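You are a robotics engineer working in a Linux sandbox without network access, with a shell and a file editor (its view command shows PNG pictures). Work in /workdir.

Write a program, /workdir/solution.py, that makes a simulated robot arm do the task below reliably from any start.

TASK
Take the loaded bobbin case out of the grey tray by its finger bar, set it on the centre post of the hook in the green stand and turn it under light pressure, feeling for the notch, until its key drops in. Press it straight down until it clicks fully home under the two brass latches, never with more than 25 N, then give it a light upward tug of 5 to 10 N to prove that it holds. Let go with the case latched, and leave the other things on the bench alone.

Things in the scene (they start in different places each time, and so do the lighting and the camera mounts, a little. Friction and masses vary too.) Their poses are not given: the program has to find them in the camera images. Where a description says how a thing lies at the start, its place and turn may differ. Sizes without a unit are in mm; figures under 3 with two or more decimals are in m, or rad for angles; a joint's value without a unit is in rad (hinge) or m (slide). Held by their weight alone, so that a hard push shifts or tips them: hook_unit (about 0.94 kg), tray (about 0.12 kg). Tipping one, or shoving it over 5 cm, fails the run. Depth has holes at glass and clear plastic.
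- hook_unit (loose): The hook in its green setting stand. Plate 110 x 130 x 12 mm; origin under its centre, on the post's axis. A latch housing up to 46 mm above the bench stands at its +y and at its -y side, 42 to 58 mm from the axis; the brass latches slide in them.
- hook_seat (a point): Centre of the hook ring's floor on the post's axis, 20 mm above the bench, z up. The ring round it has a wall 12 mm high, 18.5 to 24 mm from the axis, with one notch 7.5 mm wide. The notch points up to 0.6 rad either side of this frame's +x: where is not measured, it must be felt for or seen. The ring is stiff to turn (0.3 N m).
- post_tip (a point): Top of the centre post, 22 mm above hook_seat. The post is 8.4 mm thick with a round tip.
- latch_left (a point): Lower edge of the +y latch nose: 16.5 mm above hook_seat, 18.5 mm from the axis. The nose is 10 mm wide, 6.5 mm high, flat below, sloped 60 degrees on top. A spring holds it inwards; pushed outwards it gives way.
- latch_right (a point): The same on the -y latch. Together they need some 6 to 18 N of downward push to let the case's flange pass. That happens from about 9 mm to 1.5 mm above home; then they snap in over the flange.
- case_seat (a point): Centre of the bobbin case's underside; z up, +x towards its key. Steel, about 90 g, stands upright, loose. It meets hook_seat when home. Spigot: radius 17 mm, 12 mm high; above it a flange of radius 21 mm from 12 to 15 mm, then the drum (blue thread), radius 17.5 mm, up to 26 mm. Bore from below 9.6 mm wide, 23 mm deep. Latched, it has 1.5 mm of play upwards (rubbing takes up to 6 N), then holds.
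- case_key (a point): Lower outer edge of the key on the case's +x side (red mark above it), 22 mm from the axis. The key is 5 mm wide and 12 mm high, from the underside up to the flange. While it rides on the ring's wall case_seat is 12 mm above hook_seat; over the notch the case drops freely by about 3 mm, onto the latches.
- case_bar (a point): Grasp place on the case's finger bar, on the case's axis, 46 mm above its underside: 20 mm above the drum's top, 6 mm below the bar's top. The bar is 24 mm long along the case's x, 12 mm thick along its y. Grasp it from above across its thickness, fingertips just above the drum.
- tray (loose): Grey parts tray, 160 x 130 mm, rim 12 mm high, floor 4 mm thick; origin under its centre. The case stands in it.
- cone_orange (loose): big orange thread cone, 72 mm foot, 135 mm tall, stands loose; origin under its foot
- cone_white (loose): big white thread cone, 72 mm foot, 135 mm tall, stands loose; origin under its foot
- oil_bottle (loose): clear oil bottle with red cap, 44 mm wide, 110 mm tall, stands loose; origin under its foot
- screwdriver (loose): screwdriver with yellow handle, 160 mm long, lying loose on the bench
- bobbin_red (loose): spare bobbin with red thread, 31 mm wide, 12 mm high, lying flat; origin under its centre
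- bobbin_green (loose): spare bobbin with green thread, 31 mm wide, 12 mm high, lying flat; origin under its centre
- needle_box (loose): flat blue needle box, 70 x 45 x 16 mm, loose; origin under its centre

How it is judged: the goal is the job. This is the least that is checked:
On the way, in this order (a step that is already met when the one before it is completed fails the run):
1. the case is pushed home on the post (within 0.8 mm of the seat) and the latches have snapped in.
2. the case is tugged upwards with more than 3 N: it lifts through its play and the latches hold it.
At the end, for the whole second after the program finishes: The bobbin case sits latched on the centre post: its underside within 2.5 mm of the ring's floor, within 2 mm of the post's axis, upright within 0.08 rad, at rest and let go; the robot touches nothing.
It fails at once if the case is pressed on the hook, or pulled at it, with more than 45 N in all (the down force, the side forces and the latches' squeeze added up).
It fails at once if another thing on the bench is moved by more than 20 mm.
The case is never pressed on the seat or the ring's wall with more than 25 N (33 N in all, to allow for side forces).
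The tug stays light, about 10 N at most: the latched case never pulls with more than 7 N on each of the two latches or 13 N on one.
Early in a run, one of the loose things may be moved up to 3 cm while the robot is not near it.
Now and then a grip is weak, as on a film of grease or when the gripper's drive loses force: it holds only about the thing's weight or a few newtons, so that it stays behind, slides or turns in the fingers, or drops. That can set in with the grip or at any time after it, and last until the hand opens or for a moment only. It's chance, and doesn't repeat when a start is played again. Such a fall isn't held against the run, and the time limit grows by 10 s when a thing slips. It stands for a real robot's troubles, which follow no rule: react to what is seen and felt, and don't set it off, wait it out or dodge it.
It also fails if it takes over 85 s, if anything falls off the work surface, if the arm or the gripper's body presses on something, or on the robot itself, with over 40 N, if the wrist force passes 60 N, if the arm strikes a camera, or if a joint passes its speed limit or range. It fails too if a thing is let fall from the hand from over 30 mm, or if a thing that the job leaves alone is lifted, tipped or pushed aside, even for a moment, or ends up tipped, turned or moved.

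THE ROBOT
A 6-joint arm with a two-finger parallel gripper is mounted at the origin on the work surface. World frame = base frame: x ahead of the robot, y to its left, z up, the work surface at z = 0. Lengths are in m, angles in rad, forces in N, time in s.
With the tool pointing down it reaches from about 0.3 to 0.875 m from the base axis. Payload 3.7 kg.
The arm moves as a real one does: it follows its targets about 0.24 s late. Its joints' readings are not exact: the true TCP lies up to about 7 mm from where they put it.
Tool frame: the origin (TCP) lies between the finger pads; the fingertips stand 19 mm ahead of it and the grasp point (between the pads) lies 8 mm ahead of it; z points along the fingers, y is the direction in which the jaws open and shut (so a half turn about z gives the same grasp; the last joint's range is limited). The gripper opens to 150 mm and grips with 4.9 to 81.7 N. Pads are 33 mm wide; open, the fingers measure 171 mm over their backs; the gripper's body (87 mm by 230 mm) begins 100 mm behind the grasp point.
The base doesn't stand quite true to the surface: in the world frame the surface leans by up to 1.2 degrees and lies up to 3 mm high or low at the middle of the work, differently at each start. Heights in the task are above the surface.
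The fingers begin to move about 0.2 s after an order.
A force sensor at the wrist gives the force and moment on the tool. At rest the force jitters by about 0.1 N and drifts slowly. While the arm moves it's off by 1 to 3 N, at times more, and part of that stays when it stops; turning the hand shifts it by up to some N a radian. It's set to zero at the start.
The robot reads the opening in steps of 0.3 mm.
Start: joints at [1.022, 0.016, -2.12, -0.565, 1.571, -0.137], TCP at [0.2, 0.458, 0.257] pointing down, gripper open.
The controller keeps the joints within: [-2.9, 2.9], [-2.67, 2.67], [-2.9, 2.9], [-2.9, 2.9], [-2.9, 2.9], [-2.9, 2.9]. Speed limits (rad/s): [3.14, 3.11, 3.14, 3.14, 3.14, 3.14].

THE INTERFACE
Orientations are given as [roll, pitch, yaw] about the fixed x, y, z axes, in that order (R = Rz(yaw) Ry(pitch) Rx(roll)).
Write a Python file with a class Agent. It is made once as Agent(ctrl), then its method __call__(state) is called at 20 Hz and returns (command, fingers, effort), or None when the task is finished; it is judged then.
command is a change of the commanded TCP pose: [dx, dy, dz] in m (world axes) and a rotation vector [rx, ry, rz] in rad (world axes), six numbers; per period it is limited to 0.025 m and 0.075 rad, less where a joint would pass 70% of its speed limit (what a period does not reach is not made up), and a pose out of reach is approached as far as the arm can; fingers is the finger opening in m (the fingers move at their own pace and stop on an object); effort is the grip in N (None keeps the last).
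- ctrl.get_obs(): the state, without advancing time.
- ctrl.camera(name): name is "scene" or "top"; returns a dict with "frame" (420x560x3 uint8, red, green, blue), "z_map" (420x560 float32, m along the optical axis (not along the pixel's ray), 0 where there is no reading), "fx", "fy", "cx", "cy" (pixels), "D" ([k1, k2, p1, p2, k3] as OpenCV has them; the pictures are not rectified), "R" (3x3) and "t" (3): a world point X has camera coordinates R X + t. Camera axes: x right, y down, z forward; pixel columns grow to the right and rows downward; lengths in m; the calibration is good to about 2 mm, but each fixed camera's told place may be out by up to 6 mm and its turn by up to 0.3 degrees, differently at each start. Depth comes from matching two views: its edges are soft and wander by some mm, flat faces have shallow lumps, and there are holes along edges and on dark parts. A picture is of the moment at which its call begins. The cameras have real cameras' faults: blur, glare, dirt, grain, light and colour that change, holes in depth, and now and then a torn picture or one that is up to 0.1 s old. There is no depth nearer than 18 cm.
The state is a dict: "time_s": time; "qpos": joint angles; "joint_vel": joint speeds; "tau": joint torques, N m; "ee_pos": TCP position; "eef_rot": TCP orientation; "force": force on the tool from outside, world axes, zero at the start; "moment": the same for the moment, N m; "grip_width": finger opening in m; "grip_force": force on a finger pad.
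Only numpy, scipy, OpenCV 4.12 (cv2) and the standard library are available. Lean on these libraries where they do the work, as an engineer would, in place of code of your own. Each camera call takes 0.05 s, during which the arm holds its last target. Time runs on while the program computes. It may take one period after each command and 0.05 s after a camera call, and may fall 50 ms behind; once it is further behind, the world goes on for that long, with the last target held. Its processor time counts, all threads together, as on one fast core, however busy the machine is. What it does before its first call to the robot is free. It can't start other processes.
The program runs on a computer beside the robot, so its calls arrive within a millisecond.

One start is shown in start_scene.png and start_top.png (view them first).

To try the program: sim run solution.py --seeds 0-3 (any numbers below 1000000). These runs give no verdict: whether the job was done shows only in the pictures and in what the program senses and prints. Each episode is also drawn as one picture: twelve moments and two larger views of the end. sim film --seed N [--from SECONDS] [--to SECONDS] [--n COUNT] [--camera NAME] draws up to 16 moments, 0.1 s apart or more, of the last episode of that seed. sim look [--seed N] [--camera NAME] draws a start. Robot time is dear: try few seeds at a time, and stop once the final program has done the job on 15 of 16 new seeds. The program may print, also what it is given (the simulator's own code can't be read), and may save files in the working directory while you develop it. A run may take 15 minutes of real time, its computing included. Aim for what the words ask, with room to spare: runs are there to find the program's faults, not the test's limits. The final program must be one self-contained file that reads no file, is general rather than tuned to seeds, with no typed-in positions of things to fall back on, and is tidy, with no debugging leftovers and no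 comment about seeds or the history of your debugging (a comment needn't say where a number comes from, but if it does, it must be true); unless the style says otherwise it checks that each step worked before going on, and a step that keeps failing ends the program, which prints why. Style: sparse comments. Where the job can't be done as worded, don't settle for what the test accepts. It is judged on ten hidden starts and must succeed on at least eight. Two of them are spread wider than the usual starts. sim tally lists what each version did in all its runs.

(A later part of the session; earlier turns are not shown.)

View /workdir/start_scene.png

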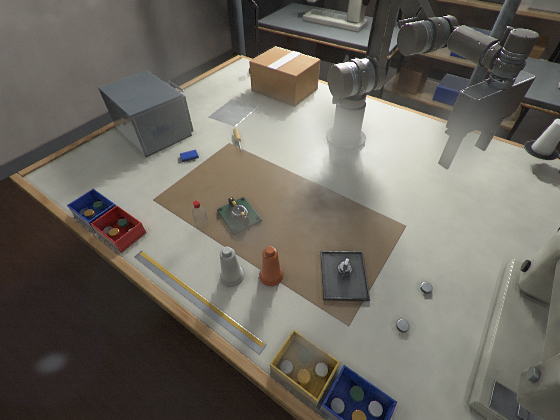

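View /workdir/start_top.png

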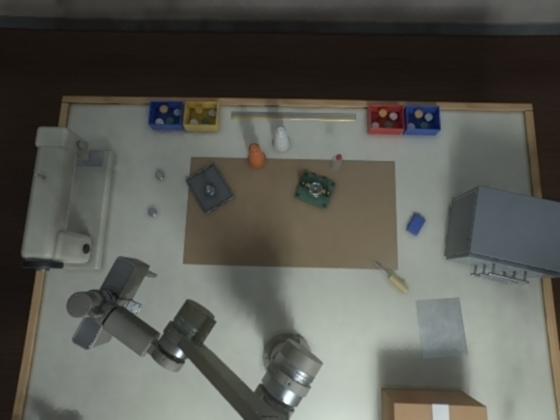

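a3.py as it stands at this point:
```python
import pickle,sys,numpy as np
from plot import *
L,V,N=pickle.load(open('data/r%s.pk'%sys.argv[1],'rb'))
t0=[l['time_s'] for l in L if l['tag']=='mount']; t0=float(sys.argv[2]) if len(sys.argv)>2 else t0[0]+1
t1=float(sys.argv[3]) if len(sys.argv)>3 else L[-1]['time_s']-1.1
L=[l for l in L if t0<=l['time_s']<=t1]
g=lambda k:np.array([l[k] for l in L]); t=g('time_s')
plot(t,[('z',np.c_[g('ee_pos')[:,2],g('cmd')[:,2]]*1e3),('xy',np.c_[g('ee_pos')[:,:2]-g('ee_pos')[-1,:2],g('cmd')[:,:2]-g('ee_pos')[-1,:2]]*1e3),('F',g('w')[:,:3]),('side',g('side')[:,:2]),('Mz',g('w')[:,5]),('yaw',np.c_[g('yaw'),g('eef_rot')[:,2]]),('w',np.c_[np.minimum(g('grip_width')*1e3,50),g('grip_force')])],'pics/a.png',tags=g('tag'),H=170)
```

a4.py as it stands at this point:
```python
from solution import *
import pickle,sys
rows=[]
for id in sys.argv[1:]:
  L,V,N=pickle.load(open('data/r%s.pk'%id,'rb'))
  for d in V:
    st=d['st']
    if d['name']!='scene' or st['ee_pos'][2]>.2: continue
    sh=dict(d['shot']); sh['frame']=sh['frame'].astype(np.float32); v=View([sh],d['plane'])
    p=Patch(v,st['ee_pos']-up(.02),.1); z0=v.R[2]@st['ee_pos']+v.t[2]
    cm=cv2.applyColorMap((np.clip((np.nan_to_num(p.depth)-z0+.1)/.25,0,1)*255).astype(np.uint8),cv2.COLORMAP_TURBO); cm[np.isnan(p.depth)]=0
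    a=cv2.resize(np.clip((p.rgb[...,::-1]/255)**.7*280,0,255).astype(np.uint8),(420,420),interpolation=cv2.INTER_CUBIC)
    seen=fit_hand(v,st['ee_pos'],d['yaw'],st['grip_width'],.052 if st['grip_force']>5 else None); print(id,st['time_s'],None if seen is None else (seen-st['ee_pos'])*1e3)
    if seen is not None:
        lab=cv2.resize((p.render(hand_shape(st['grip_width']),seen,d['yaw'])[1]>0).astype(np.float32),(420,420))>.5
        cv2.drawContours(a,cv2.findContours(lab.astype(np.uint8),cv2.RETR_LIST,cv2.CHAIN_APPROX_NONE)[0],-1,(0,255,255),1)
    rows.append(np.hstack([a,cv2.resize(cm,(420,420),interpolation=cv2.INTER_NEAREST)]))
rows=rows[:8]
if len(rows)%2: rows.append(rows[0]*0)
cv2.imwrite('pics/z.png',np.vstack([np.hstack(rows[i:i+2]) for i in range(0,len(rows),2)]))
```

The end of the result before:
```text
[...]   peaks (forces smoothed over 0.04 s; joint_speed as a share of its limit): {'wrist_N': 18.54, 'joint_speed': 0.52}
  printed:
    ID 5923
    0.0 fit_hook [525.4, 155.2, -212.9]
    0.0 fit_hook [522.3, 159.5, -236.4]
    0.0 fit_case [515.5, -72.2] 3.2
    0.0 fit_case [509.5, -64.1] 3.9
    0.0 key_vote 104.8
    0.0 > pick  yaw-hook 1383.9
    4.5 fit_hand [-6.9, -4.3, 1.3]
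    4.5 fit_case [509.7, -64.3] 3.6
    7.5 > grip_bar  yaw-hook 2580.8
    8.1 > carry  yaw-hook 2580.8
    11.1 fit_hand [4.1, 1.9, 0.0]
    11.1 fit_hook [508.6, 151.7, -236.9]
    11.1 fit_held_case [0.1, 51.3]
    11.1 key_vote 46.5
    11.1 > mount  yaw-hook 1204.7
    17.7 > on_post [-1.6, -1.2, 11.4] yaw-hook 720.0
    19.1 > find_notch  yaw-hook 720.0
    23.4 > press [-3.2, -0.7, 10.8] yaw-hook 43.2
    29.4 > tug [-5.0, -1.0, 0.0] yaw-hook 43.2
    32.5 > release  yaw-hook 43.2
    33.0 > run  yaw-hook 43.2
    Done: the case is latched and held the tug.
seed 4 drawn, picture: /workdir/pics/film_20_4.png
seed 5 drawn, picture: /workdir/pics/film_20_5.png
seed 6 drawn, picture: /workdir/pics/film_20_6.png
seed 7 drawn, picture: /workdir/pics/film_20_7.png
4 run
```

```bash
cd /workdir; python3 a3.py 0440; cp pics/a.png pics/b.png; python3 a3.py 6281; python3 a4.py 0440 6281 5588 5923
```

View /workdir/pics/a.png

View /workdir/pics/b.png

View /workdir/pics/z.png

```text
0440 4.4167 [ 0.45706345 -3.61056323 10.09529974]
0440 10.8833 [-2.3488355  -2.95741997  0.        ]
6281 4.45 [ 4.46883099 -4.43864894 10.44406905]
6281 14.25 [ 4.99045852 -5.45807832  0.        ]
5588 4.3333 [ 4.67358762 -4.86447848  5.6579164 ]
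5588 13.0417 [ 4.44542261 -6.07946182  0.        ]
5923 4.45 [-6.9312789  -4.3204709   1.28900814]
5923 11.1083 [-2.86240401 -2.47652811  0.        ]
```

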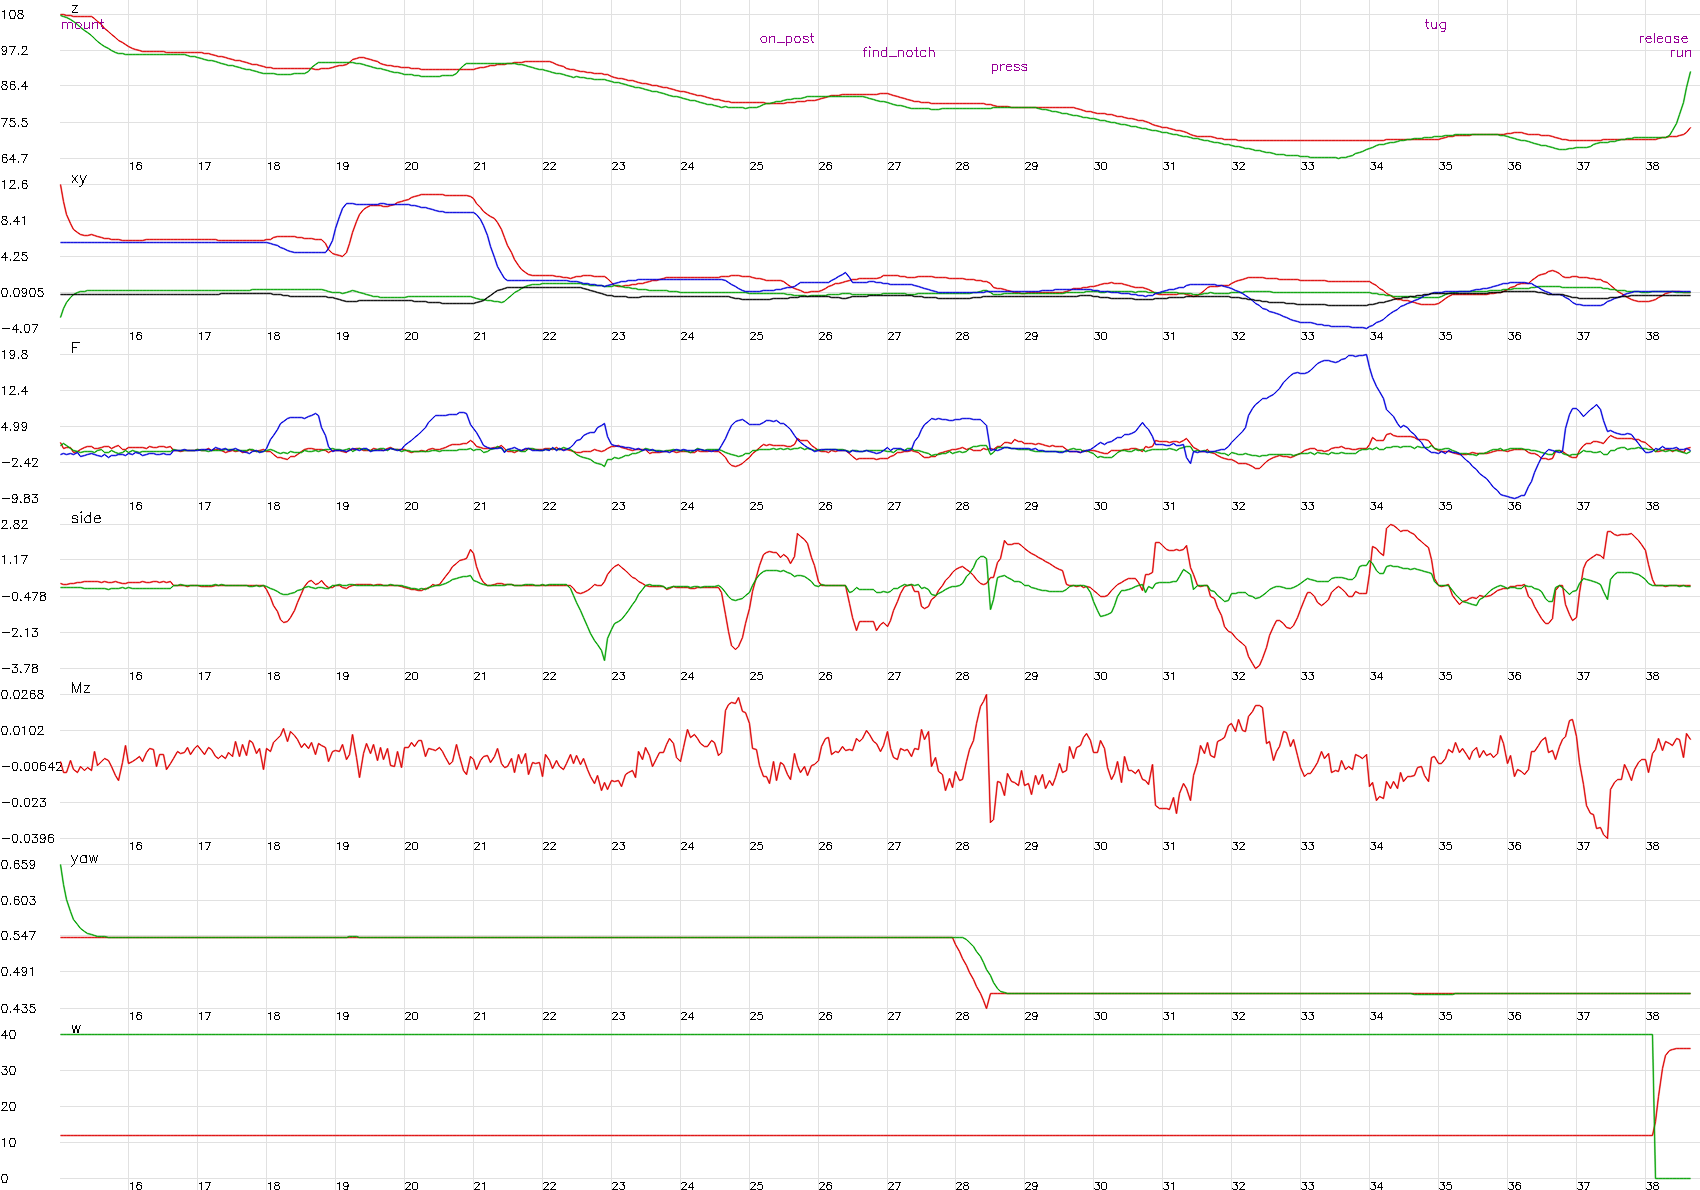

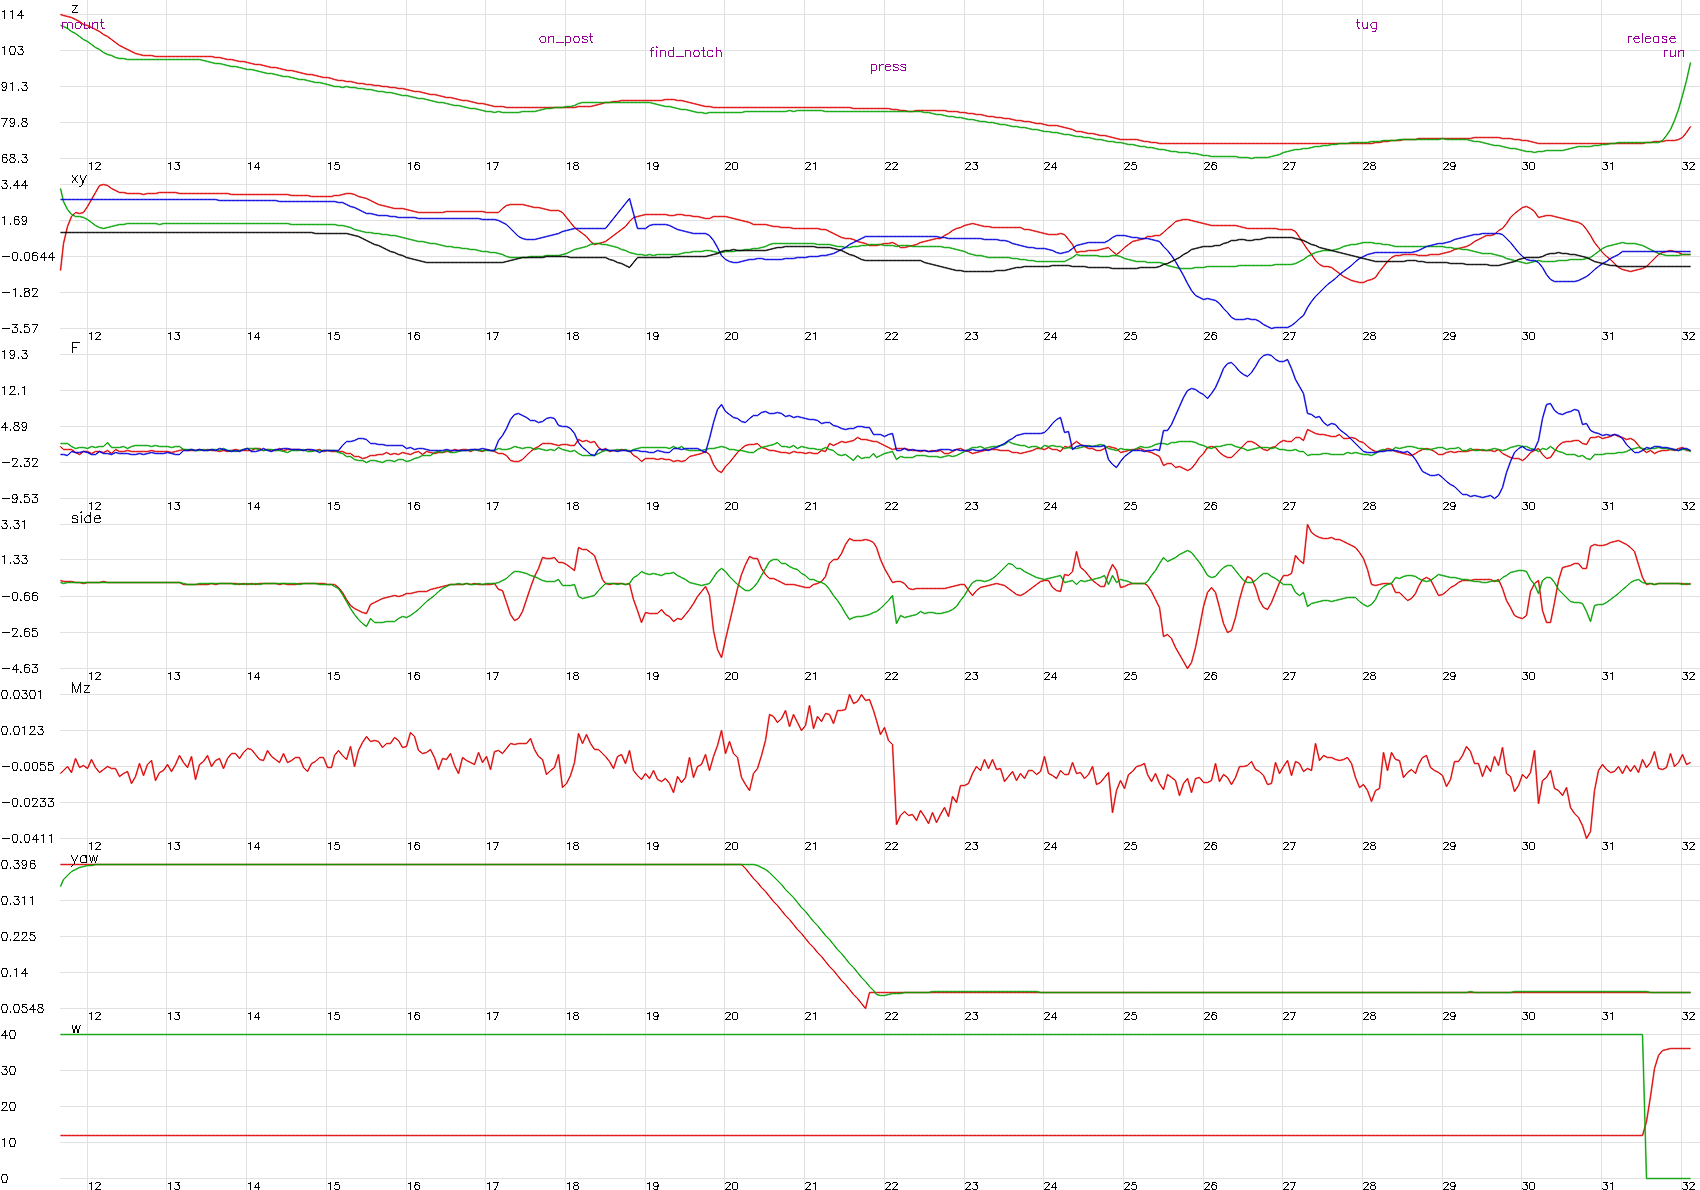

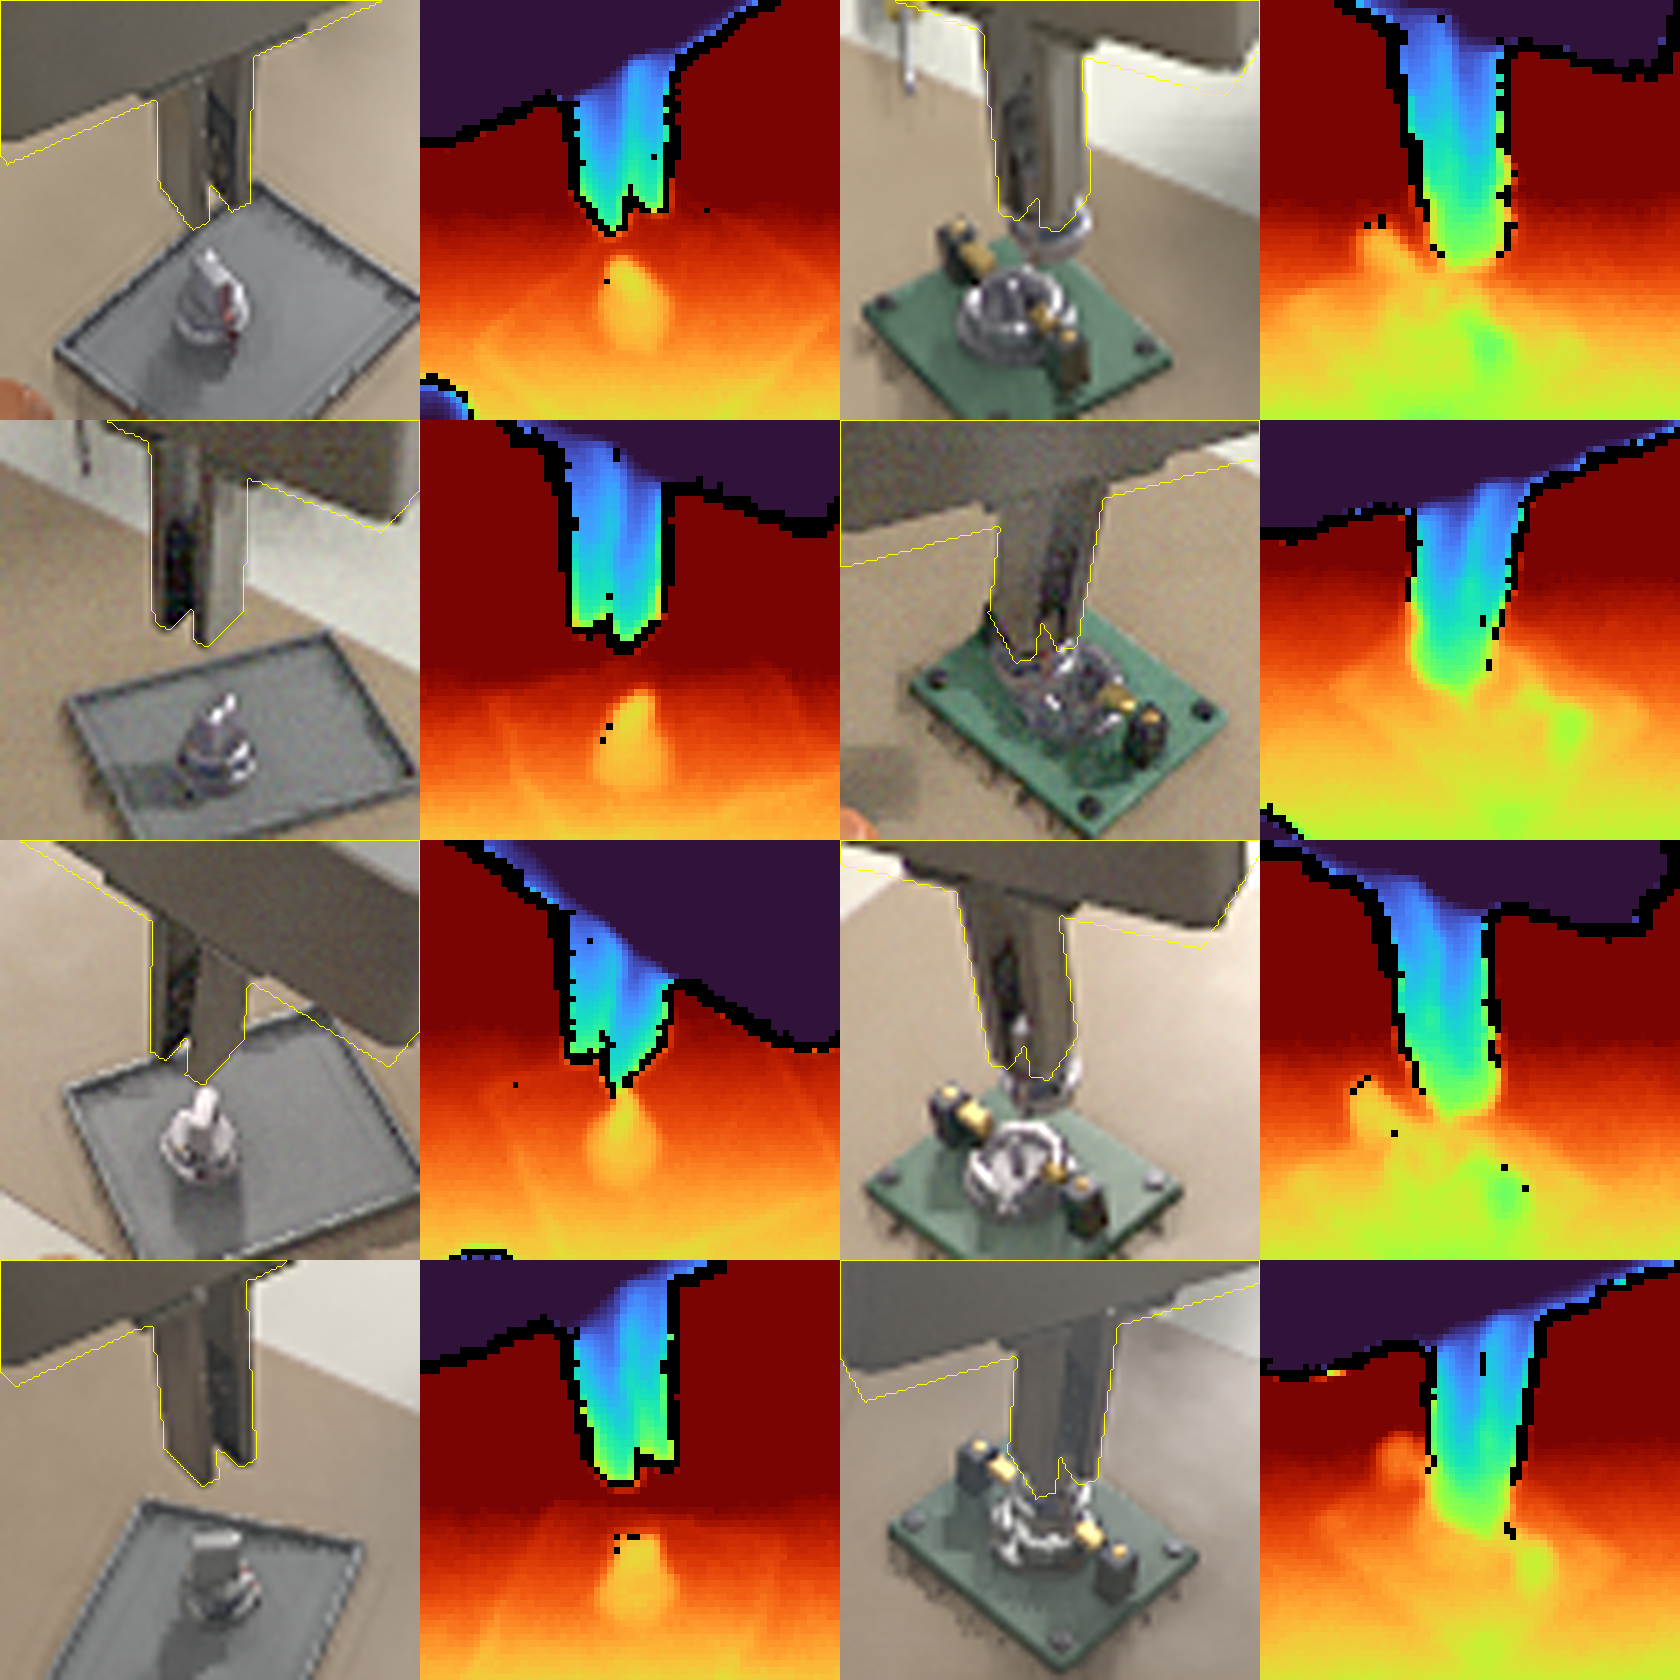

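```bash
cd /workdir; python3 - <<'E'
import pickle,numpy as np
np.set_printoptions(suppress=True,precision=2,linewidth=220)
for id in('0440','6281','5588','5923','8571','8845'):
  L,V,N=pickle.load(open('/workdir/data/r%s.pk'%id,'rb'))
  i=[l['tag'] for l in L].index('press'); S=L[i-10:i+12]; print(id)
  print(' z   ',np.array([l['ee_pos'][2]-S[0]['ee_pos'][2] for l in S])*1e3)
  print(' yaw ',np.array([l['eef_rot'][2]-L[i+12]['yaw'] for l in S])*10)
  print(' load',np.array([l['w'][2] for l in S]))
  print(' Mz  ',np.array([l['w'][5] for l in S])*10)
  print('   tug',min(l['w'][2] for l in L if l['tag']=='tug'),'press',max(l['w'][2] for l in L if l['tag']=='press'))
E
```

```text
0440
 z    [ 0.   -0.   -0.01 -0.03 -0.02 -0.04 -0.09 -0.13 -0.2  -0.25 -0.32 -0.36 -0.36 -0.36 -0.37 -0.38 -0.45 -0.64 -0.89 -1.01 -1.03 -1.02]
 yaw  [ 1.24  1.13  1.02  0.91  0.8   0.69  0.57  0.47  0.35  0.25  0.14  0.03 -0.06 -0.07 -0.07 -0.06 -0.04 -0.03 -0.02 -0.02 -0.01 -0.01]
 load [ 5.58  5.06  4.72  4.47  4.22  4.37  4.46  4.69  4.89  4.5   4.5   3.2   3.09  3.12  2.88  3.21  3.35 -0.02  0.07  0.32  0.05  0.13]
 Mz   [ 0.2   0.15  0.22  0.22  0.23  0.3   0.26  0.26  0.3   0.27  0.27  0.22  0.17  0.1   0.14  0.07  0.05 -0.34 -0.3  -0.28 -0.3  -0.3 ]
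   tug -9.532290538994893 press 19.312969299771325
6281
 z    [ 0.   -0.01 -0.02 -0.03 -0.05 -0.07 -0.09 -0.13 -0.15 -0.18 -0.4  -0.73 -0.92 -0.93 -0.97 -1.04 -1.14 -1.21 -1.26 -1.29 -1.3  -1.29]
 yaw  [ 0.87  0.87  0.87  0.84  0.8   0.74  0.66  0.57  0.48  0.38  0.28  0.17  0.08  0.04  0.02  0.01  0.    0.   -0.   -0.   -0.   -0.  ]
 load [ 6.31  6.42  6.48  6.54  6.51  6.34  6.36  6.29  5.73  5.18 -0.15  0.15  0.05  0.13  0.52  0.53  0.42  0.35  0.34  0.28  0.27  0.34]
 Mz   [-0.09 -0.13 -0.13 -0.04  0.01  0.05  0.13  0.21  0.23  0.27 -0.33 -0.31 -0.14 -0.14 -0.2  -0.1  -0.14 -0.14 -0.16 -0.08 -0.15 -0.14]
   tug -9.828036997199508 press 19.8108970398446
5588
 z    [ 0.   -0.03 -0.03 -0.04 -0.06 -0.06 -0.07 -0.11 -0.15 -0.2  -0.5  -0.81 -0.96 -0.99 -1.06 -1.1  -1.12 -1.14 -1.2  -1.24 -1.25 -1.27]
 yaw  [0.64 0.64 0.64 0.64 0.64 0.64 0.62 0.58 0.51 0.44 0.35 0.25 0.16 0.11 0.07 0.05 0.03 0.02 0.02 0.01 0.01 0.01]
 load [ 6.66  6.89  6.93  6.86  7.26  7.16  7.34  7.19  7.18  7.41 -0.01 -0.06  0.35  0.3   0.38  0.48  0.49  0.37  0.5   0.91  0.68  0.65]
 Mz   [-0.14 -0.14 -0.13 -0.17 -0.2  -0.19 -0.12 -0.05  0.02  0.03 -0.31 -0.33 -0.42 -0.28 -0.32 -0.31 -0.33 -0.36 -0.39 -0.32 -0.38 -0.36]
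   tug -9.99873393903807 press 21.29249906955443
5923
 z    [ 0.   -0.01 -0.02 -0.03 -0.08 -0.12 -0.17 -0.22 -0.27 -0.32 -0.38 -0.49 -0.68 -0.69 -0.69 -0.78 -0.88 -0.99 -1.09 -1.15 -1.18 -1.21]
 yaw  [ 1.24  1.13  1.02  0.91  0.8   0.69  0.57  0.46  0.35  0.24  0.13  0.02 -0.07 -0.08 -0.08 -0.07 -0.05 -0.04 -0.03 -0.02 -0.02 -0.01]
 load [ 6.35  6.04  5.66  5.91  6.25  5.95  6.54  5.43  4.86  5.17  4.2   1.1   0.38 -0.18  0.45  0.55  0.5   0.33  0.6   0.63  0.5   0.45]
 Mz   [ 0.26  0.28  0.25  0.25  0.15  0.16  0.18  0.19  0.11  0.17  0.11 -0.14 -0.27 -0.34 -0.33 -0.35 -0.37 -0.46 -0.47 -0.51 -0.54 -0.57]
   tug -9.522045914020012 press 19.140561436168504
8571
 z    [ 0.   -0.03 -0.04 -0.05 -0.07 -0.1  -0.14 -0.18 -0.23 -0.29 -0.44 -0.62 -0.77 -0.87 -0.89 -0.89 -0.89 -0.89 -0.87 -0.86 -0.84 -0.83]
 yaw  [ 1.35  1.24  1.13  1.02  0.91  0.8   0.69  0.57  0.46  0.35  0.24  0.13  0.04  0.01 -0.   -0.01 -0.01 -0.01 -0.01 -0.01 -0.01 -0.01]
 load [ 4.94  4.27  4.16  3.92  3.46  3.86  3.62  3.27  2.68  2.49  0.16  0.47  0.01  0.15  0.1   0.04  0.08  0.24  0.06 -0.14  0.04  0.22]
 Mz   [ 0.11  0.15  0.15  0.14  0.14  0.12  0.15  0.1   0.08  0.11 -0.23 -0.03 -0.06  0.04 -0.02  0.02 -0.02 -0.04 -0.01  0.02  0.01 -0.01]
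   tug -9.314042583354025 press 19.6539953100322
8845
 z    [ 0.   -0.02 -0.04 -0.06 -0.1  -0.13 -0.18 -0.21 -0.26 -0.32 -0.4  -0.49 -0.62 -1.05 -1.37 -1.58 -1.69 -1.73 -1.72 -1.73 -1.73 -1.69]
 yaw  [ 1.24  1.13  1.02  0.91  0.8   0.69  0.57  0.46  0.35  0.24  0.13  0.02 -0.06 -0.08 -0.08 -0.06 -0.05 -0.04 -0.03 -0.02 -0.01 -0.01]
 load [ 9.11  8.92  8.63  8.5   7.79  7.85  7.53  7.76  8.19  7.81  7.65  6.75  2.86  0.6   0.37 -0.02  0.18  0.18  0.21  0.47  0.42 -0.11]
 Mz   [ 0.13  0.11  0.15  0.1   0.07  0.05  0.08  0.07  0.08  0.08  0.05  0.04 -0.27 -0.32 -0.36 -0.37 -0.26 -0.35 -0.36 -0.44 -0.44 -0.52]
   tug -8.627856105585439 press 19.108900671443646
```

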